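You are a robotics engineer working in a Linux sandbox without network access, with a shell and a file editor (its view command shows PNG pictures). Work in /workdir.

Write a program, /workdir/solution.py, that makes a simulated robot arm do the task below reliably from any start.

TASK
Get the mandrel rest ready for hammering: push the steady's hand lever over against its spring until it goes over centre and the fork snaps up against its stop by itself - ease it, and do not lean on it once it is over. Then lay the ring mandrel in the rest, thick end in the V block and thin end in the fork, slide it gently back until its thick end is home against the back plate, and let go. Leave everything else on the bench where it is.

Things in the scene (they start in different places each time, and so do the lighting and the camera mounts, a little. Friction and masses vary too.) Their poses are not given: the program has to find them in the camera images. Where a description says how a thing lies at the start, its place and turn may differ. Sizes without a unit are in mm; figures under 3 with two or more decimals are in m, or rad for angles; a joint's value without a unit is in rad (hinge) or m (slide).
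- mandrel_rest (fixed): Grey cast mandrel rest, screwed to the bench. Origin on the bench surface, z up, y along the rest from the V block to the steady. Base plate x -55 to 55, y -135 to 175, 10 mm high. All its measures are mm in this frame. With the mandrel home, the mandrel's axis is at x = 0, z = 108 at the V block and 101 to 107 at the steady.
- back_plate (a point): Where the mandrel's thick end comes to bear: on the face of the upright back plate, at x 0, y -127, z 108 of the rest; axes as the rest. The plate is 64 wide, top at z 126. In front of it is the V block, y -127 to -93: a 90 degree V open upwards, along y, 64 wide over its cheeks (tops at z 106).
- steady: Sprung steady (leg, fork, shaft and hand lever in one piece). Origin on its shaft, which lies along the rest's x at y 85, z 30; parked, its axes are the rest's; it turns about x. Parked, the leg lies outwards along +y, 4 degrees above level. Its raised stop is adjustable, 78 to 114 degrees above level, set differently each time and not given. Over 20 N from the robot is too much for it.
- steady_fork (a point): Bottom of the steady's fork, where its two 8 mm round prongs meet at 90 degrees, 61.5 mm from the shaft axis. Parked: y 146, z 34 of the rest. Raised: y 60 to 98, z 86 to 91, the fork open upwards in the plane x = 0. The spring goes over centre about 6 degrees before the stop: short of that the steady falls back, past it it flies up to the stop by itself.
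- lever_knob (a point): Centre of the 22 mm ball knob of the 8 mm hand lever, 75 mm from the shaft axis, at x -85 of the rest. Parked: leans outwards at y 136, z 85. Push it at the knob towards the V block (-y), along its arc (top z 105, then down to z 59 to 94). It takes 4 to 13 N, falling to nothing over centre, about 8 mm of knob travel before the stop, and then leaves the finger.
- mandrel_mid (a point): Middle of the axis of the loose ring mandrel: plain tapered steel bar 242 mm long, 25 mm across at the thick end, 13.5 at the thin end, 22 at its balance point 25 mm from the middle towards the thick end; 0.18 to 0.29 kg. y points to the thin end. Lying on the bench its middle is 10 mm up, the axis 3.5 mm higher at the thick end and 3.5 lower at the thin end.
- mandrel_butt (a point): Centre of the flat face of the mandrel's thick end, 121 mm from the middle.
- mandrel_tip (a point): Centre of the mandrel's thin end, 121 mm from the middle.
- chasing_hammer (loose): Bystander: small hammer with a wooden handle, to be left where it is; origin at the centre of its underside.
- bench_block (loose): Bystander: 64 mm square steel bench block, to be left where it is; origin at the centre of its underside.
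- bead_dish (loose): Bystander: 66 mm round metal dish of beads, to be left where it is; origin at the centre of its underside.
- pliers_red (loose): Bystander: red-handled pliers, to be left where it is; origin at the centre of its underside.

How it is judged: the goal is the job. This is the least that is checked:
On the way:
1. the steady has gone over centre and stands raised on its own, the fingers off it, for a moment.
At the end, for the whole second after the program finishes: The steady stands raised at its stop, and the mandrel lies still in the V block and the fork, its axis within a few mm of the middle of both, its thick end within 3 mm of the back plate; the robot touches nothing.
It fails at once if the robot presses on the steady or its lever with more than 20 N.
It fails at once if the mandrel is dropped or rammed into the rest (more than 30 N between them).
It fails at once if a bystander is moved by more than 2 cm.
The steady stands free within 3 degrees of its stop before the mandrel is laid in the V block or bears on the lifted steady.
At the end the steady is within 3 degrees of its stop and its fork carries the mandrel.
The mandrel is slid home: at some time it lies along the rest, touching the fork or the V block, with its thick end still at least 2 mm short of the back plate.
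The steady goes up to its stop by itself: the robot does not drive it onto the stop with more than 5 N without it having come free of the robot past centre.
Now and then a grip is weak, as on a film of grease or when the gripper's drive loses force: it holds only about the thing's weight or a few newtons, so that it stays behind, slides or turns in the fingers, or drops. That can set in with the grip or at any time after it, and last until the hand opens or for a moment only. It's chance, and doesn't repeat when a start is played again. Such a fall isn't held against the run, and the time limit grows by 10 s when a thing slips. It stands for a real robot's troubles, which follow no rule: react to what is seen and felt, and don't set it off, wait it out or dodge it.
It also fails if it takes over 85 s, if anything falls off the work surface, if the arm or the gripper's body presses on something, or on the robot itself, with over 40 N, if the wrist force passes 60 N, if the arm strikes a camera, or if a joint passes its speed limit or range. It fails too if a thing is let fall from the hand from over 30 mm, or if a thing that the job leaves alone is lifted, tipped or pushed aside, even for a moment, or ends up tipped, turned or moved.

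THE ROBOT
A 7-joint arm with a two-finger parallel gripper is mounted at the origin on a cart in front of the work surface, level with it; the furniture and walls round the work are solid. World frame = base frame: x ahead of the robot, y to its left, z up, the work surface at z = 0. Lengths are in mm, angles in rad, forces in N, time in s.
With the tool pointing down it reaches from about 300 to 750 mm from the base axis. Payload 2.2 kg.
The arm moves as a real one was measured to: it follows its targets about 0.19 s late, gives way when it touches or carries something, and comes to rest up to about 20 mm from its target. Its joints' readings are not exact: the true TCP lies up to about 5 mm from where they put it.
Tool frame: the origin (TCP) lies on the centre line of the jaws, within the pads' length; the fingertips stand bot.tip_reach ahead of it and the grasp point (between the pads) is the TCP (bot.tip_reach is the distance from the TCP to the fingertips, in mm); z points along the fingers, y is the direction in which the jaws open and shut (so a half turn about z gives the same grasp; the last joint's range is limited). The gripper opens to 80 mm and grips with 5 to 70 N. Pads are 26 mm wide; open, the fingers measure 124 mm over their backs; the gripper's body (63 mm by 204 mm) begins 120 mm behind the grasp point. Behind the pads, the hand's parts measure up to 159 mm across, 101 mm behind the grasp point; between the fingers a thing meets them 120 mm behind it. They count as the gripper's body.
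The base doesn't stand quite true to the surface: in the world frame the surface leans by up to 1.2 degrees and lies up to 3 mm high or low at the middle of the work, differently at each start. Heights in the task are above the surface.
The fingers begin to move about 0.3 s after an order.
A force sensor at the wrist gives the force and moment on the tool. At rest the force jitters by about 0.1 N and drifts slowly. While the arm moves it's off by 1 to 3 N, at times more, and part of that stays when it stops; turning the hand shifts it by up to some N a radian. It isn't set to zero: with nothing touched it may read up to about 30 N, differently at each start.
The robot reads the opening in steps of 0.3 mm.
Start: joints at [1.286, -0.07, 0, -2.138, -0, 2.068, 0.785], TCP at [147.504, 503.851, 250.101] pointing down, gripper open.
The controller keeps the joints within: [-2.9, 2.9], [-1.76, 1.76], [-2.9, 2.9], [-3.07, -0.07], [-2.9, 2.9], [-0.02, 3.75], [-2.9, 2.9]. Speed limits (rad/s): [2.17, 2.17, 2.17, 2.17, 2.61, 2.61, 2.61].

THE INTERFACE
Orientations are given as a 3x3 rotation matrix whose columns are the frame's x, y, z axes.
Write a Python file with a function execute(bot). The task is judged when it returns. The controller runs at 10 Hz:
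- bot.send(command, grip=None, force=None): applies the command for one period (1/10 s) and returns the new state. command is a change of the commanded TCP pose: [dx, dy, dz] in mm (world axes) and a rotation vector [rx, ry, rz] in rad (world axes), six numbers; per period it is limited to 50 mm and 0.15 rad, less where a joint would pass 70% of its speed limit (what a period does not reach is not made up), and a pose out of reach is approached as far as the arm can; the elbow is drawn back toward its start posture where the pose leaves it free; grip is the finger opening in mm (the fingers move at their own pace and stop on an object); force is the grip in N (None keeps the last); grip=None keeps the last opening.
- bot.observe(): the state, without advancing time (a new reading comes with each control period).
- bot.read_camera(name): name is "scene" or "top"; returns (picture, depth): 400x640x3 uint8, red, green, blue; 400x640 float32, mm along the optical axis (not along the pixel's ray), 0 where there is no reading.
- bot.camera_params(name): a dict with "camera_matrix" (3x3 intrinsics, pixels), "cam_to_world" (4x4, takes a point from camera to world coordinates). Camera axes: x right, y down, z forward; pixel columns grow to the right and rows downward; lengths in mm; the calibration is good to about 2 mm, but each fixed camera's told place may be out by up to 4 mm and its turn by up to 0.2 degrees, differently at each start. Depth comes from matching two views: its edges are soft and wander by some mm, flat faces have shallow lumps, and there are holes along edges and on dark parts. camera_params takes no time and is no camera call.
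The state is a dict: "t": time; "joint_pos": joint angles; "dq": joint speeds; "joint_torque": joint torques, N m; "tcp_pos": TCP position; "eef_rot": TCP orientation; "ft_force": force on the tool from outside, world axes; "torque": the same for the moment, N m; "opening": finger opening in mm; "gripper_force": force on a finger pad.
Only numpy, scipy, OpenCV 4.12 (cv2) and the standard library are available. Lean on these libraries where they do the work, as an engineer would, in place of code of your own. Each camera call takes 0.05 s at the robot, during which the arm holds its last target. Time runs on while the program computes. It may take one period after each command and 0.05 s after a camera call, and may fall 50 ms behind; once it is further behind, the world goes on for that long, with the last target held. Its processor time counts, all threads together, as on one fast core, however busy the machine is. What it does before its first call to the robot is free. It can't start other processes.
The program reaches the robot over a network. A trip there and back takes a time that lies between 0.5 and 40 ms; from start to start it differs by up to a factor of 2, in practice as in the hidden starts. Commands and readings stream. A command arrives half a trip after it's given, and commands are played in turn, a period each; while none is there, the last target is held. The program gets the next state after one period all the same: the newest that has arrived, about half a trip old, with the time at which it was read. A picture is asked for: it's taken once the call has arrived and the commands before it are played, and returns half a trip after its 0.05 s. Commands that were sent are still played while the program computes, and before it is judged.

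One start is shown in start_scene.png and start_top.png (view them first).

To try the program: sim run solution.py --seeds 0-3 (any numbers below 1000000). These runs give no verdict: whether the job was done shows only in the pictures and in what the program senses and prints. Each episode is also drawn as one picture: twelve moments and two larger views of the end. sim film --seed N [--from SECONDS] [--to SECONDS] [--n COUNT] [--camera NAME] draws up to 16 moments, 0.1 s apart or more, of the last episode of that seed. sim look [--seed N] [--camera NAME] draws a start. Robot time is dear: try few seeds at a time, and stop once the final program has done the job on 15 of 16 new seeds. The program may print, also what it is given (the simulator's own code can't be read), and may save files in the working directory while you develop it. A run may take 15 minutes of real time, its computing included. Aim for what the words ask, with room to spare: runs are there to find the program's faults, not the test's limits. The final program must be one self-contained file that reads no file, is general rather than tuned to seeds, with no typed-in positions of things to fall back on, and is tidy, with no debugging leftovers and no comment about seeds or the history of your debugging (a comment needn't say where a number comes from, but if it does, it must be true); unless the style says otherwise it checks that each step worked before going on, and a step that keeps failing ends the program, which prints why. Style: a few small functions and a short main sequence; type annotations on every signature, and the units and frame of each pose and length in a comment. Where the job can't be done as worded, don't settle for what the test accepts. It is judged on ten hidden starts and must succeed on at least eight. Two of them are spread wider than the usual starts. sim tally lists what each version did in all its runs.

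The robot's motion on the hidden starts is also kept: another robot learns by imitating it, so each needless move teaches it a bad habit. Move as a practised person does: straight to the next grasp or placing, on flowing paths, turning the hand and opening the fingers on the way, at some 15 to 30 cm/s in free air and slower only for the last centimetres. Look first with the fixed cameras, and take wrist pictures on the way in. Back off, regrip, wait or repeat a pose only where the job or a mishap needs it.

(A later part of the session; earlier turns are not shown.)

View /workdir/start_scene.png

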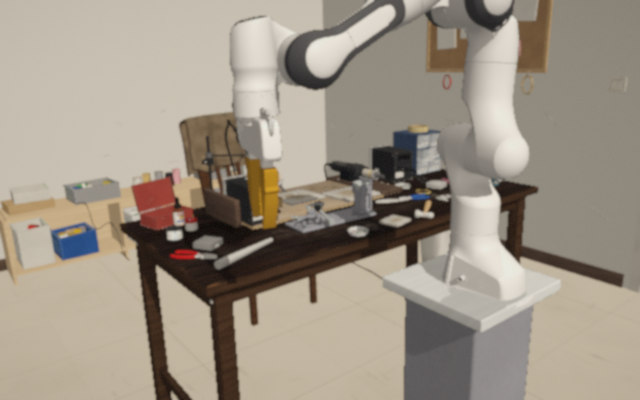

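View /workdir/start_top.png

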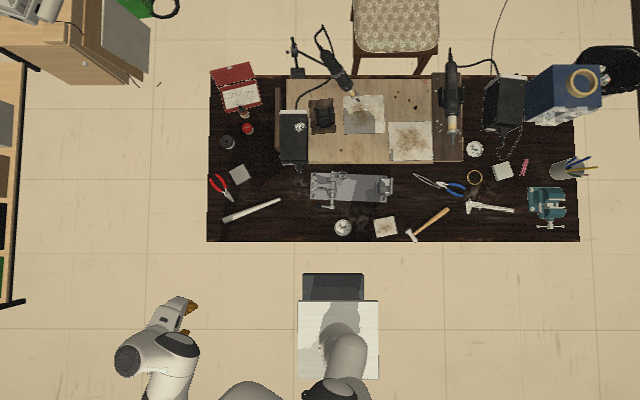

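```bash
cd /workdir; cat > p_arm.py <<'E'

# ---------------------------------------------------------------- moving

class Arm:
    """Streams TCP poses, trimming the commands so that the soft arm ends up where it is aimed."""

    def __init__(self, bot: Any) -> None:
        self.bot = bot
        self.state = bot.observe()
        self.aim = self.sent = self.tcp
        self.aims = deque([self.aim] * 3, maxlen=3)  # the arm follows about two periods late
        self.trim = np.zeros(6)  # command minus aim: mm and rotation vector, world axes
        self.forces = deque([self.state["ft_force"]], maxlen=4)
        self.zero = self.state["ft_force"]
        self.opening, self.grip = self.state["opening"], GRIP_FORCE

    @property
    def tcp(self) -> Pose:
        return Pose(self.state["tcp_pos"], self.state["eef_rot"])

    @property
    def force(self) -> Vec:
        """Force on the tool since the last tare; N, world axes."""
        return self.state["ft_force"] - self.zero

    def tare(self) -> None:
        self.zero = np.mean(self.forces, axis=0)

    def lag(self) -> Vec:
        """Where the TCP should be by now, less where it is; mm and rotation vector, world axes."""
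        return difference(self.aims[0], self.tcp)

    def step(self, aim: Pose, gain: Any = 0.25) -> None:
        """Aim at a pose for one period; gain is the share of the lag added to the trim."""
        self.trim = np.clip(self.trim + gain * self.lag(), -TRIM_LIMIT, TRIM_LIMIT)
        target = Pose(aim.p + self.trim[:3], turn(self.trim[3:]) @ aim.R)
        self.state = self.bot.send(difference(target, self.sent), grip=self.opening, force=self.grip)
        self.aim, self.sent = aim, target
        self.aims.append(aim)
        self.forces.append(self.state["ft_force"])

    def settle(self, tolerance: float = 1.5, periods: int = 8) -> None:
        """Hold the aim until the TCP is within tolerance (mm) of it."""
        for _ in range(periods):
            if np.linalg.norm(self.aim.p - self.tcp.p) < tolerance:
                break
            self.step(self.aim, 0.35)

    def wrist_angle(self, goal: Pose) -> float:
        """The last joint's angle at a goal with the tool pointing down; rad, within half a turn of 0."""
        now = self.tcp
        swing = heading(goal.p) - heading(now.p)
        return wrap(self.state["joint_pos"][6] + swing - heading(goal.R[:, 1]) + heading(now.R[:, 1]))

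    def glide(self, via: list[Vec], goal: Pose, end_speed: float = 0.0, turning: tuple[float, float] = (0.0, 0.9),
              watch: Optional[Callable[[float], None]] = None) -> None:
        """Flow past the via points to the goal, turning the hand over the given share of the way.

        end_speed is in mm/s; watch is called each period with the share of the way done.
        """
        start = self.aim
        path = rounded(np.array([start.p, *via, goal.p]))
        way = np.append(0, np.cumsum(np.linalg.norm(np.diff(path, axis=0), axis=1)))
        spin = self.state["joint_pos"][6] - self.wrist_angle(goal) + heading(goal.p) - heading(self.tcp.p)
        tilt = Rotation.from_matrix(goal.R @ (turn(spin * UP) @ start.R).T).as_rotvec()
        share = np.clip((way / way[-1] - turning[0]) / (turning[1] - turning[0]), 0, 1)
        share = ndimage.gaussian_filter1d(share, 6.0, mode="nearest")
        share = (share - share[0]) / (share[-1] - share[0])
        turn_rate = np.gradient(share, way) * (abs(spin) + np.linalg.norm(tilt))
        start_speed = np.linalg.norm(self.aims[-1].p - self.aims[-2].p) / PERIOD
        speed = np.minimum.reduce([
            np.full(len(way), SPEED), TURN_SPEED / (turn_rate + 1e-9),
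            np.sqrt(start_speed ** 2 + 2 * ACCELERATION * way),
            np.sqrt(end_speed ** 2 + ACCELERATION * (way[-1] - way))])
        times = np.append(0, np.cumsum(2 * np.diff(way) / (speed[1:] + speed[:-1])))
        for t in np.linspace(0, times[-1], int(np.ceil(times[-1] / PERIOD)) + 1)[1:]:
            u = np.interp(t, times, share)
            p = np.array([np.interp(t, times, axis) for axis in path.T])
            gain = 0.25 if np.linalg.norm(p - self.aims[0].p) < 25 else 0.06
            self.step(Pose(p, turn(u * tilt) @ turn(u * spin * UP) @ start.R), gain)
            if watch:
                watch(np.interp(t, times, way) / way[-1])


def rounded(corners: Vec) -> Vec:
    """A polyline (mm) as closely spaced points, its corners rounded off."""
    way = np.append(0, np.cumsum(np.linalg.norm(np.diff(corners, axis=0), axis=1)))
    at = np.linspace(0, way[-1], max(int(way[-1] / 2), 8))
    points = np.column_stack([np.interp(at, way, axis) for axis in corners.T])
    padded = np.pad(points, ((40, 40), (0, 0)), "reflect", reflect_type="odd")
    return ndimage.gaussian_filter1d(padded, 9.0, axis=0)[40:-40]


def difference(to: Pose, start: Pose) -> Vec:
    return np.append(to.p - start.p, Rotation.from_matrix(to.R @ start.R.T).as_rotvec())


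def heading(v: Vec) -> float:
    return np.arctan2(v[1], v[0])


def wrap(angle: float) -> float:
    return (angle + np.pi) % (2 * np.pi) - np.pi


def hand_axes(thing: Vec, side: float) -> Vec:
    """Tool axes pointing down a thing's z, jaws across its y; side (1 or -1) picks the half turn."""
    return np.column_stack([side * thing[:, 1], side * thing[:, 0], -thing[:, 2]])

E
cat > rec.py <<'E'

class Rec:
    def __init__(s,bot): s.b=bot; s.log=[]; s.pics=[]; s.tip_reach=bot.tip_reach; s.notes=[]; s.cmd=np.zeros(3)
    def observe(s): return s.b.observe()
    def camera_params(s,n): return s.b.camera_params(n)
    def read_camera(s,n):
        r=s.b.read_camera(n); s.pics.append((n,r,s.b.observe(),len(s.log))); return r
    def send(s,c,grip=None,force=None):
        r=s.b.send(c,grip=grip,force=force); s.cmd=s.cmd+c[:3]
        import sys
        f=sys._getframe(2); nm=[]
        while f and len(nm)<2: nm.append(f.f_code.co_name); f=f.f_back
        s.log.append(dict(r,cmd=s.cmd,grip=grip,who='<'.join(nm))); return r
_execute=execute
def execute(bot):
    import pickle,traceback
    r=Rec(bot)
    try: _execute(r)
    except Exception: traceback.print_exc(file=__import__('sys').stdout)
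    for n in('top','scene'): r.read_camera(n)
    key='%d'%round(bot.camera_params('top')['cam_to_world'][0,3]*100)
    print('key',key)
    pickle.dump(dict(log=r.log,pics=r.pics,cp={n:bot.camera_params(n) for n in('top','scene')}),open('/workdir/data/r%s.pkl'%key,'wb'))
E
cat > e2_main.py <<'E'
PERIOD=0.1;SPEED=280.;ACCELERATION=600.;TURN_SPEED=1.25;GRIP_FORCE=50.;TRIM_LIMIT=np.array([25,25,25,.1,.1,.1])
def push_point(a):
    depth=20-9*(a-LEVER_PARKED)
    return np.array([KNOB_X,SHAFT_Y+KNOB_ARM*np.cos(a)+24,SHAFT_Z+KNOB_ARM*np.sin(a)+19-depth])
def execute(bot):
    v=View(bot,'top');b=find_bench(v);L=b.local(v.points);H=plan_map(L,L[:,2]);rest=find_rest(v,b,H)
    arm=Arm(bot);arm.opening=10
    R=hand_axes(rest.R,1)
    s=push_point(LEVER_PARKED)
    arm.glide([rest.world(s+[0,70,25])],Pose(rest.world(s+[0,14,0]),R))
    arm.settle();arm.step(arm.aim);arm.tare()
    A=np.radians(np.arange(30,170,.25));P=np.array([push_point(a) for a in A])
    for i in range(7): arm.step(Pose(rest.world(s+[0,12-2*i,0]),R),0)
    a=LEVER_PARKED;lead=0;hist=[a]*3;low=99;peak=0
    for i in range(130):
        p=rest.local(arm.tcp.p);am=A[np.linalg.norm(P-p,axis=1).argmin()]
        t=np.array([0,-np.sin(am),np.cos(am)]);F=arm.force@rest.R;ft=-F@t
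        lead=np.clip(lead+0.25*(hist[-3]-am)*75,-5,30)
        a=min(a+1.5/75,am+10/75);hist.append(a)
        print('%.1f a%.1f am%.1f lead%.1f ft%.2f'%(arm.state['t'],np.degrees(a),np.degrees(am),lead,ft),F.round(1),(p-push_point(am)).round(1))
        peak=max(peak,ft)
        if am>np.radians(100): low=min(low,ft)
        if np.linalg.norm(F)>17 or ft>low+3.5:break
        arm.step(Pose(rest.world(push_point(a)+lead*t),R),0)
    View(bot,'scene')
    arm.glide([],Pose(arm.aim.p+[0,60,60],R))
    print(arm.force@rest.R,arm.state['joint_pos'])
    arm.glide([],Pose(arm.aim.p+[0,160,30],R))
E
cat p_head.py p_see.py p_arm.py e2_main.py rec.py > e2.py; sim run e2.py --seeds 1-3
```

```text
seed 1: stopped at 18.19 s: the force at the wrist passed 60 N (18.19 s)
  peaks (forces smoothed over 0.04 s; joint_speed as a share of its limit): {'wrist_N': 60.04, 'joint_speed': 0.37}
  printed:
    3.9 a48.1 am44.5 lead0.8 ft0.35 [-0.   0.4 -0.1] [3.4 1.9 1.5]
    4.0 a49.3 am45.2 lead1.4 ft0.40 [-0.1  0.4 -0.2] [3.4 0.7 0.8]
    4.1 a50.4 am46.2 lead1.6 ft0.36 [ 0.1  0.4 -0.1] [ 3.6 -0.3 -0.1]
    4.2 a51.6 am47.5 lead1.8 ft0.13 [0.1 0.2 0.1] [ 4.3 -0.8 -0.9]
    4.3 a52.7 am48.5 lead2.1 ft-0.15 [ 0.  -0.1  0.1] [ 5.1 -1.4 -1.3]
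    4.4 a53.9 am49.5 lead2.4 ft0.18 [0.  0.3 0.1] [ 6.  -1.8 -1.7]
    4.5 a55.0 am50.5 lead2.8 ft-0.02 [-0.2  0.1  0.1] [ 6.7 -2.2 -2.1]
    4.6 a56.2 am51.5 lead3.2 ft0.85 [-0.2  0.9 -0.3] [ 7.3 -2.5 -2.6]
    4.7 a57.3 am51.8 lead3.9 ft1.77 [-0.7  1.8 -0.5] [ 7.4 -2.7 -2.8]
    4.8 a58.5 am51.8 lead4.9 ft2.00 [-0.7  2.2 -0.5] [ 7.4 -2.7 -2.8]
    4.9 a59.6 am52.0 lead6.3 ft3.00 [-0.9  3.5 -0.4] [ 7.4 -2.9 -3. ]
    5.0 a59.9 am52.2 lead8.0 ft3.55 [-1.5  4.1 -0.6] [ 7.5 -2.8 -3.1]
    5.1 a60.1 am52.5 lead9.9 ft4.32 [-1.5  5.  -0.5] [ 7.5 -2.9 -3.2]
    5.2 a60.9 am53.2 lead12.0 ft4.21 [-1.5  5.1 -0.3] [ 7.5 -2.8 -3.1]
    5.3 a62.0 am54.5 lead13.8 ft5.07 [-1.5  5.7 -0.7] [ 7.5 -2.7 -3.1]
    5.4 a63.2 am56.2 lead15.0 ft4.43 [-1.8  5.2 -0.2] [ 7.5 -2.5 -3.1]
    5.5 a64.3 am58.2 lead15.9 ft4.76 [-1.8  5.6  0. ] [ 7.5 -2.4 -3. ]
    5.6 a65.5 am60.5 lead16.4 ft4.77 [-1.4  5.8  0.5] [ 7.5 -2.2 -2.9]
    5.7 a66.6 am62.8 lead16.5 ft5.18 [-1.9  6.1  0.6] [ 7.5 -1.8 -2.9]
    5.8 a67.8 am64.5 lead16.5 ft5.32 [-2.   6.4  1. ] [ 7.5 -1.6 -2.8]
    5.9 a68.9 am65.8 lead16.4 ft5.29 [-2.1  6.4  1.2] [ 7.5 -1.6 -2.6]
    6.0 a70.1 am66.8 lead16.3 ft5.80 [-2.5  6.9  1.4] [ 7.5 -1.6 -2.6]
    6.1 a71.2 am67.8 lead16.3 ft5.54 [-2.2  6.8  2. ] [ 7.5 -1.4 -2.6]
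    6.2 a72.3 am68.8 lead16.4 ft6.06 [-2.3  7.2  1.8] [ 7.5 -1.2 -2.6]
    6.3 a73.5 am69.5 lead16.6 ft6.25 [-2.6  7.6  2.5] [ 7.5 -1.4 -2.4]
    6.4 a74.6 am70.8 lead16.7 ft6.37 [-2.7  7.6  2.4] [ 7.5 -1.  -2.5]
    6.5 a75.8 am71.8 lead16.9 ft6.34 [-2.7  7.6  2.7] [ 7.5 -1.1 -2.3]
    6.6 a76.9 am73.0 lead17.1 ft6.59 [-2.4  7.8  3.1] [ 7.5 -1.  -2.2]
    6.7 a78.1 am74.2 lead17.2 ft6.48 [-2.9  7.7  3.5] [ 7.5 -0.9 -2.2]
    6.8 a79.2 am75.5 lead17.3 ft6.45 [-2.9  7.7  4. ] [ 7.5 -0.8 -2.1]
    6.9 a80.4 am76.8 lead17.4 ft7.16 [-2.7  8.3  4.1] [ 7.5 -0.6 -2. ]
    7.0 a81.5 am78.0 lead17.4 ft7.18 [-3.2  8.3  4.7] [ 7.5 -0.5 -1.9]
    7.1 a82.7 am79.0 lead17.5 ft6.83 [-3.1  7.9  4.8] [ 7.5 -0.7 -1.7]
    7.2 a83.8 am80.2 lead17.5 ft7.51 [-3.6  8.5  5.1] [ 7.5 -0.6 -1.6]
    7.3 a85.0 am81.5 lead17.5 ft7.17 [-3.7  8.1  5.5] [ 7.5 -0.4 -1.5]
    7.4 a86.1 am82.8 lead17.5 ft7.27 [-4.1  8.1  6.1] [ 7.5 -0.3 -1.5]
    7.5 a87.2 am84.0 lead17.4 ft7.52 [-3.9  8.2  6.6] [ 7.5 -0.2 -1.4]
    7.6 a88.4 am85.2 lead17.3 ft7.58 [-4.   8.2  6.7] [ 7.5 -0.2 -1.4]
    7.7 a89.5 am86.5 lead17.2 ft7.52 [-4.2  8.   7.3] [ 7.5 -0.2 -1.4]
    7.8 a90.7 am87.8 lead17.0 ft7.27 [-3.7  7.6  7. ] [ 7.5 -0.1 -1.2]
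    7.9 a91.8 am89.0 lead16.8 ft7.83 [-3.9  8.   7. ] [ 7.4 -0.1 -1.3]
    8.0 a93.0 am90.2 lead16.6 ft7.75 [-3.6  7.7  7.6] [ 7.4 -0.1 -1.3]
    8.1 a94.1 am91.5 lead16.3 ft8.40 [-4.   8.2  7.5] [ 7.4 -0.1 -1.3]
    8.2 a95.3 am92.8 lead16.0 ft7.93 [-3.1  7.6  7.1] [ 7.4 -0.  -1.2]
    8.3 a96.4 am94.0 lead15.7 ft7.81 [-3.4  7.4  6.6] [ 7.3  0.1 -1.2]
    8.4 a97.6 am95.0 lead15.4 ft7.62 [-3.6  7.   6.9] [ 7.4 -0.1 -1. ]
    8.5 a98.7 am96.0 lead15.2 ft7.73 [-2.8  7.1  6.1] [ 7.3 -0.1 -0.9]
    8.6 a99.9 am97.0 lead15.0 ft7.75 [-2.8  7.1  6.1] [ 7.3 -0.1 -0.7]
    8.7 a101.0 am98.0 lead14.8 ft7.72 [-2.7  7.   5.9] [ 7.2 -0.1 -0.6]
    8.8 a102.1 am99.2 lead14.6 ft7.63 [-2.   6.8  5.6] [ 7.2  0.2 -0.4]
    8.9 a103.3 am100.2 lead14.5 ft7.40 [-2.   6.5  5.6] [ 7.1  0.1 -0.2]
    9.0 a104.4 am101.2 lead14.4 ft7.49 [-1.6  6.7  4.6] [7.  0.1 0.1]
    9.1 a105.6 am102.2 lead14.4 ft7.09 [-0.7  6.3  4.2] [7.  0.1 0.3]
    9.2 a106.7 am103.2 lead14.4 ft7.11 [-0.9  6.2  4.7] [6.9 0.1 0.3]
    9.3 a107.9 am104.2 lead14.5 ft7.49 [-1.   6.5  4.7] [ 6.8 -0.1  0.2]
    9.4 a109.0 am105.5 lead14.5 ft7.14 [-1.2  6.2  4.5] [6.6 0.  0. ]
    9.5 a110.2 am106.8 lead14.5 ft7.09 [-0.8  6.2  4. ] [ 6.4  0.  -0.2]
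    9.6 a111.3 am108.0 lead14.4 ft7.28 [-0.6  6.2  4.3] [ 6.   0.1 -0.6]
    9.7 a112.5 am109.2 lead14.4 ft7.06 [-1.   5.8  4.9] [ 5.8  0.1 -1. ]
    9.8 a113.6 am110.8 lead14.2 ft7.31 [-1.2  5.8  5.2] [ 5.8  0.3 -0.8]
    9.9 a114.7 am112.0 lead14.0 ft6.93 [-1.   5.6  4.7] [ 5.7  0.3 -0.6]
    10.0 a115.9 am113.0 lead13.8 ft6.83 [-1.   5.5  4.5] [ 5.6  0.2 -0.6]
    10.1 a117.0 am114.0 lead13.6 ft7.08 [-0.6  5.6  4.9] [ 5.6  0.1 -0.8]
    10.2 a118.2 am115.2 lead13.5 ft6.90 [-0.7  5.2  5.2] [ 5.5  0.4 -0.8]
    10.3 a119.3 am116.2 lead13.4 ft6.83 [-0.5  5.2  4.9] [ 5.4  0.3 -0.8]
    10.4 a120.5 am117.3 lead13.3 ft6.79 [-0.4  5.1  5. ] [ 5.4  0.2 -0.7]
    10.5 a121.6 am118.5 lead13.2 ft6.92 [-0.2  5.2  5. ] [ 5.3  0.4 -0.6]
    10.6 a122.8 am119.5 lead13.1 ft6.55 [-0.5  5.   4.6] [ 5.3  0.2 -0.7]
    10.7 a123.9 am120.8 lead13.0 ft6.58 [-0.5  4.8  4.8] [ 5.3  0.3 -0.8]
    10.8 a125.1 am122.0 lead12.9 ft6.36 [-0.5  4.7  4.5] [ 5.2  0.3 -0.9]
    10.9 a126.2 am123.5 lead12.7 ft6.76 [-0.3  4.8  4.9] [ 5.2  0.6 -1. ]
    11.0 a127.4 am124.8 lead12.4 ft6.51 [-0.4  4.6  4.8] [ 5.2  0.7 -1.2]
    11.1 a128.5 am126.0 lead12.1 ft6.40 [-0.5  4.5  4.7] [ 5.2  0.8 -1.4]
    11.2 a129.6 am127.2 lead11.8 ft5.81 [-0.3  4.1  4.2] [ 5.2  1.  -1.6]
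    11.3 a130.8 am128.5 lead11.4 ft5.85 [-0.3  4.   4.3] [ 5.2  1.3 -1.7]
    11.4 a131.9 am129.5 lead11.1 ft5.82 [-0.1  4.   4.3] [ 5.1  1.4 -2. ]
    11.5 a133.1 am130.5 lead10.8 ft5.66 [-0.3  3.7  4.3] [ 5.2  1.5 -2.2]
    11.6 a134.2 am131.5 lead10.5 ft5.60 [-0.3  3.8  4.1] [ 5.2  1.5 -2.3]
    11.7 a135.4 am132.8 lead10.3 ft5.22 [-0.4  3.4  4. ] [ 5.2  1.8 -2.3]
    11.8 a136.5 am133.8 lead10.1 ft5.23 [-0.   3.6  3.8] [ 5.2  1.8 -2.4]
    11.9 a137.7 am135.0 lead9.8 ft5.21 [-0.4  3.4  4. ] [ 5.2  2.1 -2.5]
    12.0 a138.8 am136.2 lead9.5 ft5.03 [0.1 3.3 3.8] [ 5.2  2.3 -2.5]
    12.1 a140.0 am137.5 lead9.2 ft4.99 [-0.   3.3  3.8] [ 5.2  2.5 -2.5]
    12.2 a141.1 am138.5 lead8.9 ft4.65 [0.1 3.2 3.4] [ 5.2  2.5 -2.7]
    12.3 a142.2 am139.8 lead8.6 ft4.87 [-0.1  3.4  3.5] [ 5.2  2.7 -2.7]
    12.4 a143.4 am141.0 lead8.3 ft4.43 [-0.   3.   3.3] [ 5.2  2.9 -2.7]
    12.5 a144.5 am142.0 lead8.0 ft4.70 [-0.1  3.1  3.6] [ 5.2  2.9 -2.8]
    12.6 a145.7 am143.2 lead7.7 ft4.39 [0.2 2.9 3.3] [ 5.2  3.2 -2.7]
    12.7 a146.8 am144.2 lead7.4 ft4.43 [-0.1  3.   3.3] [ 5.2  3.2 -2.8]
    12.8 a148.0 am145.5 lead7.1 ft4.28 [-0.3  2.8  3.3] [ 5.2  3.4 -2.7]
    12.9 a149.1 am146.8 lead6.7 ft3.77 [0.1 2.7 2.8] [ 5.2  3.6 -2.6]
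    13.0 a150.3 am147.8 lead6.4 ft3.75 [0.4 2.6 2.8] [ 5.2  3.5 -2.7]
    13.1 a151.4 am149.0 lead6.1 ft3.44 [0.1 2.4 2.5] [ 5.2  3.7 -2.5]
    13.2 a152.6 am150.0 lead5.8 ft3.33 [-0.1  2.3  2.5] [ 5.2  3.7 -2.6]
    13.3 a153.7 am151.2 lead5.5 ft3.18 [0.5 2.5 2.3] [ 5.1  3.8 -2.4]
    13.4 a154.9 am152.2 lead5.2 ft2.97 [0.5 2.  2.3] [ 5.2  3.8 -2.5]
    13.5 a156.0 am153.5 lead4.9 ft2.98 [0.4 2.  2.3] [ 5.1  3.9 -2.3]
    13.6 a157.1 am154.8 lead4.6 ft2.73 [0.4 1.9 2.1] [ 5.1  4.  -2.1]
    13.7 a158.3 am155.8 lead4.3 ft2.46 [0.6 1.7 1.9] [ 5.2  4.  -2.1]
    13.8 a159.4 am157.0 lead3.9 ft2.25 [0.5 1.8 1.7] [ 5.1  4.1 -1.9]
    13.9 a160.6 am158.0 lead3.7 ft1.81 [0.5 1.8 1.2] [ 5.1  4.  -1.9]
    14.0 a161.7 am159.2 lead3.3 ft2.02 [0.3 1.8 1.5] [ 5.1  4.1 -1.7]
    14.1 a162.9 am160.2 lead3.1 ft1.84 [0.5 1.4 1.4] [ 5.1  4.  -1.7]
    14.2 a164.0 am161.5 lead2.8 ft1.99 [0.6 1.5 1.6] [ 5.1  4.  -1.5]
    14.3 a165.2 am162.5 lead2.5 ft1.76 [0.4 1.1 1.5] [ 5.1  3.9 -1.5]
    14.4 a166.3 am163.8 lead2.2 ft1.41 [0.2 1.1 1.1] [ 5.   4.  -1.3]
    14.5 a167.5 am164.8 lead2.0 ft0.99 [0.4 1.4 0.6] [ 5.   3.9 -1.3]
    14.6 a168.6 am166.0 lead1.7 ft1.01 [0.6 1.3 0.7] [ 5.   3.8 -1.1]
    14.7 a169.8 am167.0 lead1.5 ft0.95 [0.6 0.9 0.8] [ 4.9  3.7 -1.1]
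    14.8 a170.9 am168.2 lead1.2 ft0.80 [0.7 0.8 0.6] [ 4.9  3.7 -0.9]
    14.9 a172.0 am169.5 lead1.0 ft0.82 [0.6 0.7 0.7] [ 4.8  3.6 -0.7]
    15.0 a173.2 am169.8 lead1.0 ft0.48 [0.3 0.4 0.4] [ 4.7  3.2 -1.6]
    15.1 a174.3 am169.8 lead1.3 ft0.33 [0.4 0.4 0.3] [ 4.5  2.8 -2.8]
    15.2 a175.5 am169.8 lead2.1 ft0.22 [-0.1  0.   0.2] [ 4.2  2.4 -4.2]
    15.3 a176.6 am169.8 lead3.2 ft-0.05 [ 0.4  0.3 -0.1] [ 3.9  1.9 -5.7]
    15.4 a177.4 am169.8 lead4.7 ft0.27 [ 0.4 -0.2  0.3] [ 3.9  1.5 -7.3]
    15.5 a177.4 am169.8 lead6.6 ft0.37 [ 0.2 -0.1  0.4] [ 3.9  1.2 -9.2]
    15.6 a177.4 am169.8 lead8.8 ft0.17 [ 0.1 -0.   0.2] [  3.9   1.  -11.4]
    15.7 a177.4 am169.8 lead11.3 ft0.09 [0.1 0.3 0. ] [  3.8   0.7 -13.7]
    15.8 a177.4 am169.8 lead13.8 ft0.12 [0.3 0.6 0. ] [  3.8   0.3 -15.8]
    15.9 a177.4 am169.8 lead16.3 ft0.26 [-0.2  0.2  0.2] [  3.7  -0.1 -18. ]
    16.0 a177.4 am169.8 lead18.8 ft0.52 [0.  0.1 0.5] [  3.6  -0.5 -20.3]
    16.1 a177.4 am169.8 lead21.3 ft0.01 [-0.1 -0.3  0.1] [  3.5  -1.  -22.7]
    16.2 a177.4 am169.8 lead23.8 ft0.43 [0.1 0.6 0.3] [  3.4  -1.4 -25.1]
    16.3 a177.4 am169.8 lead26.3 ft0.90 [0.3 1.  0.7] [  3.7  -1.4 -27.4]
    16.4 a177.4 am169.8 lead28.8 ft0.67 [0.2 0.7 0.6] [  3.9  -1.4 -29.6]
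    16.5 a177.4 am169.8 lead30.0 ft1.00 [0.4 1.1 0.8] [  4.1  -1.7 -31.8]
    16.6 a177.4 am169.8 lead30.0 ft6.91 [-1.2  1.9  6.7] [  4.4  -1.9 -33.9]
    [ -4.66057996 -13.6659615  -17.57400018] [-5.48327484e-02  1.20743351e-01  1.28324316e-03 -2.52002496e+00
     -2.49646862e-03  2.60550874e+00 -1.07321125e+00]
seed 2: ran (16.62 s)
  peaks (forces smoothed over 0.04 s; joint_speed as a share of its limit): {'wrist_N': 8.84, 'joint_speed': 0.27}
  printed:
    4.5 a48.1 am45.0 lead0.7 ft0.13 [-0.1  0.5  0.3] [-1.3  4.3  4. ]
    4.6 a49.3 am46.0 lead1.0 ft0.07 [0.1 0.3 0.2] [-1.4  3.3  2.9]
    4.7 a50.4 am47.0 lead1.0 ft-0.08 [-0.   0.   0.1] [-1.4  2.4  2.3]
    4.8 a51.6 am48.2 lead0.9 ft0.22 [ 0.1  0.2 -0.2] [-1.   2.1  1.9]
    4.9 a52.7 am49.5 lead0.9 ft0.15 [ 0.3  0.  -0.2] [-0.6  2.2  2. ]
    5.0 a53.9 am50.5 lead0.9 ft0.03 [-0.3 -0.1 -0.2] [-0.3  2.3  2.3]
    5.1 a55.0 am51.5 lead0.9 ft0.36 [-0.1  0.2 -0.3] [-0.1  2.4  2.6]
    5.2 a56.2 am52.2 lead1.0 ft0.75 [ 0.1  0.6 -0.5] [0.  2.6 2.8]
    5.3 a57.3 am52.8 lead1.4 ft1.15 [ 0.3  1.  -0.6] [0.1 2.9 3.1]
    5.4 a58.5 am53.2 lead2.0 ft1.69 [ 0.   1.4 -0.9] [0.3 3.1 3.3]
    5.5 a59.6 am53.8 lead2.8 ft2.42 [ 0.2  1.9 -1.5] [0.5 3.2 3.6]
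    5.6 a60.8 am54.2 lead3.8 ft3.20 [ 0.1  2.7 -1.8] [0.6 3.4 3.9]
    5.7 a61.9 am54.8 lead5.0 ft4.21 [ 0.6  3.2 -2.7] [0.6 3.5 4. ]
    5.8 a62.9 am55.2 lead6.4 ft4.61 [ 0.8  3.6 -2.9] [0.6 3.7 4.2]
    5.9 a63.6 am56.0 lead8.0 ft4.58 [ 0.2  3.7 -2.8] [0.7 3.6 4.2]
    6.0 a64.6 am57.0 lead9.6 ft5.30 [-0.3  4.4 -2.9] [0.8 3.6 4.5]
    6.1 a65.8 am58.5 lead11.0 ft4.92 [-0.3  4.3 -2.4] [0.8 3.7 4.7]
    6.2 a66.9 am60.0 lead12.2 ft5.34 [-0.4  4.7 -2.5] [0.8 3.7 5. ]
    6.3 a68.1 am61.5 lead13.2 ft4.95 [-0.3  4.3 -2.4] [0.9 3.6 5.3]
    6.4 a69.2 am63.2 lead14.1 ft5.61 [-1.   5.1 -2.4] [0.9 3.7 5.5]
    6.5 a70.4 am64.8 lead14.8 ft5.64 [-1.1  5.3 -2. ] [0.9 3.6 5.8]
    6.6 a71.5 am66.2 lead15.4 ft5.60 [-0.6  5.2 -2. ] [0.9 3.5 6.1]
    6.7 a72.7 am67.8 lead15.9 ft5.61 [-1.   5.3 -1.8] [0.9 3.5 6.3]
    6.8 a73.8 am69.0 lead16.3 ft6.01 [-0.4  5.9 -1.5] [0.9 3.4 6.6]
    6.9 a75.0 am70.2 lead16.7 ft6.03 [-0.8  6.1 -0.9] [0.9 3.3 6.8]
    7.0 a76.1 am71.5 lead17.1 ft6.22 [-1.   6.3 -0.9] [0.9 3.3 7. ]
    7.1 a77.2 am72.8 lead17.4 ft6.17 [-1.   6.2 -0.7] [0.9 3.3 7.1]
    7.2 a78.4 am73.8 lead17.8 ft6.25 [-1.   6.4 -0.3] [0.9 3.  7.3]
    7.3 a79.5 am75.0 lead18.2 ft6.17 [-1.4  6.4 -0.1] [0.9 3.  7.5]
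    7.4 a80.7 am76.0 lead18.6 ft6.75 [-1.4  7.  -0. ] [1.  2.7 7.7]
    7.5 a81.8 am77.2 lead19.0 ft6.53 [-1.3  6.7  0.2] [1.  2.7 7.8]
    7.6 a83.0 am78.5 lead19.3 ft6.39 [-1.4  6.6  0.7] [1.  2.7 8. ]
    7.7 a84.1 am79.8 lead19.6 ft6.53 [-1.2  6.8  0.7] [1.  2.6 8.1]
    7.8 a85.3 am81.0 lead19.9 ft6.62 [-1.9  6.9  1. ] [1.  2.5 8.3]
    7.9 a86.4 am82.0 lead20.2 ft6.52 [-2.   6.8  1.5] [1.  2.1 8.5]
    8.0 a87.6 am83.2 lead20.5 ft6.59 [-1.9  6.9  2. ] [1.  2.  8.6]
    8.1 a88.7 am84.5 lead20.8 ft7.07 [-1.8  7.3  2.4] [1.  2.  8.7]
    8.2 a89.8 am85.8 lead21.0 ft6.78 [-1.9  7.   2.6] [1.  1.9 8.8]
    8.3 a91.0 am86.8 lead21.2 ft7.03 [-2.1  7.2  2.6] [1.  1.4 9. ]
    8.4 a92.1 am88.0 lead21.5 ft6.91 [-2.3  7.   3.1] [1.  1.3 9.1]
    8.5 a93.3 am89.2 lead21.7 ft6.92 [-1.4  7.   3.3] [1.  1.2 9.2]
    8.6 a94.4 am90.5 lead21.8 ft6.87 [-2.2  6.8  3.5] [1.  1.  9.4]
    8.7 a95.6 am91.8 lead21.9 ft7.00 [-2.1  6.9  4.1] [1.  0.8 9.5]
    8.8 a96.7 am93.0 lead22.0 ft6.90 [-2.1  6.7  4.2] [1.  0.6 9.5]
    8.9 a97.9 am94.2 lead22.1 ft6.92 [-2.5  6.6  5.2] [1.1 0.3 9.6]
    9.0 a99.0 am95.5 lead22.1 ft6.98 [-2.6  6.5  5. ] [1.  0.1 9.7]
    9.1 a100.2 am97.0 lead22.0 ft6.84 [-2.5  6.2  5.7] [1.1 0.1 9.8]
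    9.2 a101.3 am98.3 lead21.9 ft6.34 [-2.3  5.6  5.5] [ 1.1 -0.2  9.8]
    9.3 a102.5 am99.5 lead21.8 ft6.80 [-2.4  5.9  5.9] [ 1.1 -0.6  9.8]
    9.4 a103.6 am101.0 lead21.5 ft6.94 [-2.3  5.8  6.7] [ 1.1 -0.6  9.8]
    9.5 a104.7 am102.2 lead21.2 ft6.59 [-2.3  5.2  6.9] [ 1.2 -0.9  9.8]
    9.6 a105.9 am103.8 lead20.7 ft6.22 [-2.4  4.7  6.8] [ 1.2 -1.   9.8]
    9.7 a107.0 am105.0 lead20.3 ft6.26 [-1.9  4.6  7.1] [ 1.2 -1.3  9.7]
    9.8 a108.2 am106.2 lead19.8 ft5.96 [-2.2  4.2  6.8] [ 1.2 -1.7  9.5]
    9.9 a109.3 am107.8 lead19.2 ft5.85 [-1.7  4.1  6.4] [ 1.2 -1.7  9.5]
    10.0 a110.5 am109.0 lead18.5 ft5.29 [-1.4  3.5  6.1] [ 1.2 -1.9  9.4]
    10.1 a111.6 am110.0 lead18.0 ft5.45 [-1.   3.6  6. ] [ 1.2 -2.4  9.4]
    10.2 a112.8 am111.2 lead17.3 ft5.16 [-0.7  3.4  5.5] [ 1.1 -2.4  9.4]
    10.3 a113.9 am112.2 lead16.7 ft4.63 [-0.4  2.8  5.3] [ 1.1 -2.6  9.5]
    10.4 a115.1 am113.2 lead16.2 ft4.54 [0.1 2.9 4.9] [ 1.1 -2.7  9.5]
    10.5 a116.2 am114.0 lead15.8 ft4.47 [0.4 2.9 4.5] [ 1.  -3.1  9.5]
    10.6 a117.4 am115.0 lead15.5 ft4.22 [0.7 2.7 4.1] [ 0.9 -3.1  9.7]
    10.7 a118.5 am115.8 lead15.2 ft4.26 [1.5 3.1 3.5] [ 0.9 -3.5  9.7]
    10.8 a119.6 am116.7 lead15.1 ft3.89 [1.6 2.8 3.1] [ 0.8 -3.6  9.8]
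    10.9 a120.8 am117.8 lead14.9 ft3.58 [1.4 2.4 3.2] [ 0.8 -3.8  9.8]
    11.0 a121.9 am118.7 lead14.8 ft3.21 [1.9 2.1 2.9] [ 0.7 -4.1  9.7]
    11.1 a123.1 am120.0 lead14.7 ft3.06 [1.8 2.  2.6] [ 0.7 -4.4  9.7]
    11.2 a124.2 am121.5 lead14.5 ft3.07 [2.  2.1 2.5] [ 0.6 -4.4  9.7]
    11.3 a125.4 am122.8 lead14.2 ft2.53 [2.  1.6 2.2] [ 0.6 -4.8  9.3]
    11.4 a126.5 am124.5 lead13.8 ft1.60 [1.8 0.8 1.7] [ 0.5 -4.8  9.1]
    11.5 a127.7 am126.0 lead13.2 ft1.62 [1.8 0.9 1.6] [ 0.2 -5.   8.5]
    11.6 a128.8 am127.7 lead12.4 ft0.89 [1.5 0.6 0.7] [-0.4 -4.8  7.8]
    11.7 a130.0 am129.5 lead11.4 ft0.19 [0.2 0.1 0.1] [-2.4 -4.4  6.4]
    11.8 a131.1 am131.5 lead10.2 ft0.40 [0.2 0.4 0.2] [-5.  -3.8  5.1]
    11.9 a132.2 am132.8 lead8.9 ft-0.09 [ 0.  -0.1 -0. ] [-6.3 -3.3  4.5]
    12.0 a133.4 am133.0 lead7.9 ft0.17 [ 0.  -0.   0.3] [-6.7 -3.3  4.1]
    12.1 a134.5 am133.0 lead7.3 ft0.00 [ 0.1 -0.1  0.1] [-6.7 -3.2  4.1]
    12.2 a135.7 am133.0 lead7.0 ft0.11 [0.1 0.  0.1] [-6.6 -3.2  4.1]
    12.3 a136.8 am133.2 lead7.1 ft0.03 [ 0.2 -0.1  0.1] [-6.6 -3.2  4.2]
    12.4 a138.0 am133.8 lead7.3 ft0.30 [0.2 0.2 0.2] [-6.6 -3.4  4.3]
    12.5 a139.1 am134.5 lead7.7 ft0.11 [ 0.2 -0.1  0.3] [-6.6 -3.6  4.2]
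    12.6 a140.3 am135.8 lead8.1 ft0.11 [-0.  -0.   0.2] [-6.6 -3.6  4.3]
    12.7 a141.4 am136.8 lead8.5 ft2.04 [-0.5  1.1  1.8] [-6.4 -3.6  4.2]
    12.8 a142.6 am136.5 lead9.3 ft1.68 [-0.3  1.   1.4] [-6.4 -3.5  3.8]
    12.9 a143.7 am137.0 lead10.4 ft3.11 [-0.8  1.9  2.4] [-6.3 -3.3  3.6]
    13.0 a144.9 am137.2 lead11.8 ft3.64 [-0.5  2.4  2.7] [-6.3 -3.1  3.4]
    [0.22159122 0.4445261  0.3634804 ] [ 0.11903593  0.06324286  0.01177225 -2.31791441  0.04352014  2.40494415
     -0.56170902]
    key 45290
seed 3: ran (20.43 s)
  peaks (forces smoothed over 0.04 s; joint_speed as a share of its limit): {'wrist_N': 10.57, 'joint_speed': 0.34}
  printed:
    4.2 a48.1 am43.5 lead1.1 ft0.04 [0.4 0.3 0.2] [2.7 3.9 2.9]
    4.3 a49.3 am44.0 lead2.1 ft0.12 [0.3 0.4 0.2] [2.8 2.6 2.3]
    4.4 a50.4 am44.8 lead2.9 ft-0.21 [-0.1 -0.2  0.1] [3.1 1.6 1.6]
    4.5 a51.6 am45.8 lead3.6 ft-0.09 [-0.3  0.3  0.4] [3.9 0.8 0.9]
    4.6 a52.7 am46.8 lead4.5 ft1.48 [-0.8  1.8 -0.3] [4.7 0.6 0.3]
    4.7 a53.9 am46.5 lead5.8 ft1.36 [-0.9  1.9 -0. ] [4.7 0.5 0.4]
    4.8 a54.4 am46.8 lead7.3 ft2.14 [-1.6  2.9 -0. ] [4.9 0.3 0.2]
    4.9 a54.4 am46.8 lead9.3 ft2.43 [-2.2  3.7  0.4] [5.  0.1 0.2]
    5.0 a54.6 am47.0 lead11.6 ft3.12 [-2.7  4.1 -0.2] [5.1 0.2 0.1]
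    5.1 a54.9 am47.2 lead13.9 ft3.89 [-2.4  4.5 -0.8] [5.1 0.2 0.1]
    5.2 a55.1 am47.5 lead16.1 ft4.32 [-2.1  4.7 -1.3] [5.1 0.1 0.1]
    5.3 a55.9 am48.2 lead18.2 ft4.38 [-2.   4.8 -1.2] [5.1 0.  0.2]
    5.4 a57.0 am49.8 lead19.9 ft4.33 [-2.   4.8 -1. ] [5.1 0.  0.2]
    5.5 a58.2 am51.8 lead21.0 ft4.44 [-2.1  4.9 -0.9] [5.1 0.1 0. ]
    5.6 a59.3 am53.8 lead21.7 ft4.65 [-1.9  5.  -1.1] [ 5.1 -0.1  0.1]
    5.7 a60.5 am56.0 lead22.1 ft4.67 [-2.3  5.2 -0.7] [ 5.1 -0.  -0. ]
    5.8 a61.6 am58.0 lead22.1 ft4.66 [-2.2  5.4 -0.2] [ 5.1  0.1 -0.2]
    5.9 a62.8 am59.5 lead22.1 ft4.90 [-2.5  5.5 -0.3] [ 5.1  0.  -0.3]
    6.0 a63.9 am60.5 lead22.1 ft5.07 [-2.3  5.8 -0.1] [ 5.1 -0.2 -0.2]
    6.1 a65.1 am61.5 lead22.1 ft5.19 [-2.8  6.2  0.5] [ 5.1 -0.2 -0.3]
    6.2 a66.2 am62.2 lead22.3 ft5.22 [-2.6  6.2  0.6] [ 5.1 -0.3 -0.3]
    6.3 a67.3 am63.2 lead22.5 ft5.56 [-2.6  6.6  0.8] [ 5.1 -0.2 -0.4]
    6.4 a68.5 am64.2 lead22.8 ft5.81 [-2.7  6.7  0.5] [ 5.1 -0.3 -0.4]
    6.5 a69.6 am65.5 lead23.0 ft5.47 [-2.6  6.5  1.1] [ 5.1 -0.2 -0.5]
    6.6 a70.8 am66.8 lead23.2 ft5.70 [-2.9  6.8  1.4] [ 5.1 -0.1 -0.6]
    6.7 a71.9 am68.0 lead23.3 ft6.14 [-2.9  7.2  1.5] [ 5.1 -0.2 -0.6]
    6.8 a73.1 am69.0 lead23.5 ft6.06 [-2.8  7.1  1.7] [ 5.1 -0.5 -0.5]
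    6.9 a74.2 am70.2 lead23.7 ft6.27 [-3.3  7.2  1.6] [ 5.1 -0.4 -0.6]
    7.0 a75.4 am71.5 lead23.9 ft6.27 [-3.3  7.3  2.1] [ 5.1 -0.4 -0.7]
    7.1 a76.5 am72.8 lead24.0 ft5.93 [-3.1  7.   2.6] [ 5.1 -0.3 -0.8]
    7.2 a77.7 am74.0 lead24.0 ft6.18 [-3.3  7.2  2.6] [ 5.1 -0.3 -0.9]
    7.3 a78.8 am75.0 lead24.2 ft6.23 [-3.3  7.2  2.8] [ 5.1 -0.5 -0.9]
    7.4 a80.0 am76.2 lead24.3 ft6.39 [-3.7  7.3  3.1] [ 5.1 -0.5 -1. ]
    7.5 a81.1 am77.5 lead24.3 ft6.58 [-3.9  7.5  3.4] [ 5.1 -0.4 -1. ]
    7.6 a82.2 am78.8 lead24.3 ft6.44 [-3.5  7.3  3.8] [ 5.1 -0.4 -1.2]
    7.7 a83.4 am80.0 lead24.3 ft6.59 [-3.8  7.4  4.1] [ 5.1 -0.3 -1.2]
    7.8 a84.5 am81.2 lead24.3 ft6.83 [-4.1  7.6  4.5] [ 5.1 -0.3 -1.3]
    7.9 a85.7 am82.5 lead24.2 ft6.62 [-4.   7.3  4.5] [ 5.1 -0.3 -1.4]
    8.0 a86.8 am83.8 lead24.1 ft6.94 [-4.1  7.6  5.3] [ 5.1 -0.2 -1.5]
    8.1 a88.0 am84.8 lead24.0 ft6.83 [-4.1  7.4  5.4] [ 5.1 -0.5 -1.5]
    8.2 a89.1 am86.0 lead23.9 ft6.93 [-4.3  7.3  5.2] [ 5.1 -0.4 -1.7]
    8.3 a90.3 am87.2 lead23.7 ft7.32 [-4.7  7.6  6. ] [ 5.1 -0.4 -1.8]
    8.4 a91.4 am88.5 lead23.6 ft7.04 [-4.1  7.2  6.1] [ 5.1 -0.3 -1.9]
    8.5 a92.6 am89.8 lead23.4 ft7.17 [-4.3  7.2  6. ] [ 5.1 -0.3 -1.9]
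    8.6 a93.7 am91.0 lead23.1 ft7.26 [-4.   7.2  5.9] [ 5.1 -0.3 -2. ]
    8.7 a94.9 am92.2 lead22.9 ft7.43 [-3.6  7.2  5.7] [ 5.  -0.3 -2. ]
    8.8 a96.0 am93.5 lead22.5 ft7.45 [-3.7  7.1  5.5] [ 5.  -0.2 -2. ]
    8.9 a97.1 am94.8 lead22.2 ft7.12 [-3.2  6.7  5. ] [ 5.  0. -2.]
    9.0 a98.3 am95.8 lead21.9 ft7.06 [-2.3  6.6  4.5] [ 4.9  0.  -2. ]
    9.1 a99.4 am96.8 lead21.7 ft7.25 [-2.2  6.8  4. ] [ 4.8  0.1 -1.9]
    9.2 a100.6 am97.5 lead21.5 ft6.85 [-1.7  6.4  3.5] [ 4.8  0.  -1.8]
    9.3 a101.7 am98.3 lead21.6 ft6.83 [-1.5  6.5  3. ] [ 4.7 -0.  -1.8]
    9.4 a102.9 am99.2 lead21.6 ft6.81 [-1.1  6.5  2.4] [ 4.6  0.2 -1.7]
    9.5 a104.0 am100.2 lead21.7 ft6.76 [-1.2  6.4  2.8] [ 4.6  0.2 -1.8]
    9.6 a105.2 am101.2 lead21.9 ft6.52 [-0.8  6.   3.3] [ 4.6  0.1 -1.8]
    9.7 a106.3 am102.8 lead21.9 ft6.85 [-1.   6.3  3.2] [ 4.6  0.3 -1.8]
    9.8 a107.5 am104.0 lead21.9 ft6.81 [-0.9  6.1  3.7] [ 4.6  0.2 -1.9]
    9.9 a108.6 am105.5 lead21.8 ft6.61 [-1.   5.9  3.4] [ 4.5  0.3 -1.9]
    10.0 a109.7 am107.0 lead21.6 ft6.59 [-1.   5.8  3.7] [ 4.5  0.5 -2. ]
    10.1 a110.9 am108.2 lead21.3 ft6.85 [-1.   6.   3.6] [ 4.5  0.4 -2. ]
    10.2 a112.0 am109.5 lead21.0 ft6.43 [-0.8  5.5  3.9] [ 4.5  0.5 -2.1]
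    10.3 a113.2 am110.8 lead20.7 ft6.04 [-0.8  4.9  4.2] [ 4.5  0.6 -2.1]
    10.4 a114.3 am111.8 lead20.4 ft6.13 [-1.  5.  4.] [ 4.5  0.5 -2.2]
    10.5 a115.5 am113.0 lead20.1 ft6.34 [-1.4  5.   4.3] [ 4.4  0.7 -2.2]
    10.6 a116.6 am114.0 lead19.9 ft6.61 [-0.8  5.3  4.4] [ 4.4  0.7 -2.3]
    10.7 a117.8 am115.0 lead19.6 ft6.15 [-0.6  4.8  4.2] [ 4.4  0.6 -2.3]
    10.8 a118.9 am116.2 lead19.4 ft5.99 [-0.5  4.7  4. ] [ 4.4  0.9 -2.3]
    10.9 a120.1 am117.5 lead19.1 ft6.26 [-0.4  4.7  4.5] [ 4.4  1.  -2.3]
    11.0 a121.2 am118.7 lead18.8 ft6.01 [-0.7  4.5  4.3] [ 4.4  1.1 -2.4]
    11.1 a122.4 am120.0 lead18.4 ft6.00 [-0.8  4.3  4.6] [ 4.4  1.1 -2.6]
    11.2 a123.5 am121.2 lead18.0 ft5.53 [-0.5  4.   4.1] [ 4.4  1.2 -2.8]
    11.3 a124.6 am122.8 lead17.5 ft5.35 [-0.6  3.8  3.9] [ 4.4  1.6 -2.9]
    11.4 a125.8 am124.0 lead17.0 ft5.41 [-0.5  3.8  4. ] [ 4.3  1.8 -3.1]
    11.5 a126.9 am125.0 lead16.5 ft4.97 [-0.7  3.5  3.6] [ 4.3  1.9 -3.6]
    11.6 a128.1 am126.3 lead16.0 ft4.99 [-0.5  3.5  3.6] [ 4.3  2.3 -3.8]
    11.7 a129.2 am127.2 lead15.5 ft4.86 [-0.4  3.3  3.7] [ 4.3  2.6 -4.1]
    11.8 a130.4 am128.2 lead15.1 ft4.60 [-0.4  3.2  3.3] [ 4.3  2.9 -4.4]
    11.9 a131.5 am129.2 lead14.7 ft4.50 [-0.3  3.2  3.2] [ 4.4  3.  -4.5]
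    12.0 a132.7 am130.3 lead14.3 ft4.53 [-0.   3.3  3.1] [ 4.4  3.2 -4.6]
    12.1 a133.8 am131.2 lead14.1 ft4.31 [-0.4  2.9  3.2] [ 4.4  3.2 -4.7]
    12.2 a135.0 am132.5 lead13.7 ft4.02 [-0.1  2.8  2.8] [ 4.4  3.5 -4.8]
    12.3 a136.1 am133.8 lead13.4 ft4.16 [-0.1  2.7  3.2] [ 4.4  3.7 -4.9]
    12.4 a137.2 am135.0 lead13.0 ft3.74 [-0.1  2.6  2.7] [ 4.4  4.  -5. ]
    12.5 a138.4 am136.5 lead12.5 ft3.37 [-0.1  2.4  2.4] [ 4.4  4.4 -4.9]
    12.6 a139.5 am137.8 lead11.9 ft3.45 [0.2 2.5 2.4] [ 4.4  4.6 -5. ]
    12.7 a140.7 am139.0 lead11.4 ft3.05 [-0.   2.1  2.3] [ 4.4  4.8 -5. ]
    12.8 a141.8 am140.2 lead10.8 ft2.92 [-0.1  2.   2.2] [ 4.4  5.1 -5. ]
    12.9 a143.0 am141.2 lead10.2 ft2.85 [-0.1  2.1  2. ] [ 4.4  5.2 -5.1]
    13.0 a144.1 am142.2 lead9.7 ft2.57 [0.3 1.9 1.8] [ 4.4  5.4 -5.1]
    13.1 a145.3 am143.2 lead9.2 ft2.49 [0.1 1.8 1.8] [ 4.4  5.6 -5.1]
    13.2 a146.4 am144.5 lead8.7 ft2.27 [0.1 1.7 1.6] [ 4.4  5.9 -4.8]
    13.3 a147.6 am145.5 lead8.3 ft1.79 [-0.2  1.2  1.4] [ 4.4  5.9 -4.7]
    13.4 a148.7 am146.5 lead7.9 ft1.91 [0.3 1.4 1.4] [ 4.4  5.9 -4.7]
    13.5 a149.9 am147.8 lead7.4 ft1.77 [0.4 1.2 1.3] [ 4.4  6.  -4.5]
    13.6 a151.0 am149.0 lead7.0 ft1.20 [0.2 1.2 0.7] [ 4.4  6.1 -4.3]
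    13.7 a152.1 am150.2 lead6.5 ft1.43 [0.5 1.  1.1] [ 4.3  6.2 -4.2]
    13.8 a153.3 am151.5 lead5.9 ft1.14 [-0.   0.5  1. ] [ 4.3  6.2 -4. ]
    13.9 a154.4 am152.8 lead5.4 ft0.53 [0.4 0.3 0.4] [ 4.3  6.2 -3.8]
    14.0 a155.6 am154.0 lead4.8 ft0.75 [0.3 0.5 0.6] [ 4.2  6.2 -3.7]
    14.1 a156.7 am155.5 lead4.0 ft0.61 [-0.5  0.5  0.5] [ 3.8  6.4 -3.3]
    14.2 a157.9 am156.5 lead3.4 ft0.51 [-0.1  0.5  0.3] [ 3.5  6.4 -3.3]
    14.3 a159.0 am157.5 lead2.7 ft0.17 [0.1 0.4 0. ] [ 3.4  6.6 -3. ]
    14.4 a160.2 am158.0 lead2.3 ft0.29 [0.2 0.3 0.2] [ 3.3  6.6 -3.1]
    14.5 a161.3 am158.5 lead2.1 ft0.29 [0.2 0.3 0.2] [ 3.4  6.7 -3.1]
    14.6 a162.5 am159.2 lead2.0 ft0.17 [-0.   0.3  0.1] [ 3.4  6.8 -2.9]
    14.7 a163.6 am160.0 lead2.1 ft0.23 [-0.2  0.3  0.1] [ 3.4  6.8 -2.9]
    14.8 a164.8 am161.0 lead2.2 ft0.37 [-0.1  0.6  0.2] [ 3.4  6.8 -2.8]
    14.9 a165.9 am162.2 lead2.3 ft0.28 [ 0.2 -0.1  0.3] [ 3.3  6.9 -2.6]
    15.0 a167.0 am163.8 lead2.2 ft0.30 [0.1 0.6 0.1] [ 3.3  7.  -2.3]
    15.1 a168.2 am165.0 lead2.1 ft0.53 [-0.1  0.2  0.5] [ 3.3  7.1 -2.2]
    15.2 a169.3 am166.0 lead2.1 ft0.98 [0.5 0.5 0.9] [ 3.6  7.3 -2.2]
    15.3 a170.5 am167.2 lead2.0 ft0.77 [0.2 0.7 0.6] [ 3.7  7.6 -2. ]
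    15.4 a171.6 am168.2 lead2.0 ft0.91 [0.4 0.8 0.8] [ 3.9  7.7 -1.9]
    15.5 a172.8 am169.5 lead2.0 ft0.68 [0.5 0.6 0.6] [ 4.   8.  -1.6]
    15.6 a173.9 am169.8 lead2.2 ft0.85 [0.6 0.7 0.7] [ 4.2  7.9 -2.4]
    15.7 a175.1 am169.8 lead2.8 ft1.38 [0.8 1.  1.2] [ 4.3  7.9 -3.5]
    15.8 a176.2 am169.8 lead3.8 ft1.17 [0.8 1.  1. ] [ 4.3  7.8 -4.6]
    15.9 a177.4 am169.8 lead5.2 ft1.26 [0.3 1.1 1.1] [ 4.4  7.9 -6. ]
    16.0 a177.4 am169.8 lead6.9 ft1.85 [0.5 1.2 1.7] [ 4.4  7.8 -7.5]
    16.1 a177.4 am169.8 lead9.0 ft1.46 [-0.1  1.5  1.2] [ 4.5  7.8 -9.5]
    16.2 a177.4 am169.8 lead11.5 ft1.90 [0.2 1.8 1.6] [  4.5   7.8 -11.5]
    16.3 a177.4 am169.8 lead14.0 ft2.73 [0.3 2.  2.4] [  4.5   7.8 -13.5]
    16.4 a177.4 am169.8 lead16.5 ft2.20 [0.2 1.7 1.9] [  4.6   7.7 -15.4]
    16.5 a177.4 am169.8 lead19.0 ft3.00 [-0.1  2.3  2.6] [  4.6   7.6 -17.5]
    16.6 a177.4 am169.8 lead21.5 ft2.67 [0.  2.4 2.3] [  4.5   7.6 -19.5]
    16.7 a177.4 am169.8 lead24.0 ft2.29 [-0.6  1.9  2. ] [  4.3   7.4 -21.8]
    16.8 a177.4 am169.8 lead26.5 ft4.17 [-0.4  2.8  3.7] [  3.5   6.6 -24.7]
    [-2.53509414  7.56998982 -5.71135335] [-0.13654625  0.17454894  0.01911008 -2.37042733  0.03624367  2.54820576
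     -1.00121498]
    key 44521
seed 1 drawn, picture: /workdir/pics/film_12_1.png
seed 2 drawn, picture: /workdir/pics/film_12_2.png
seed 3 drawn, picture: /workdir/pics/film_12_3.png
3 run
```

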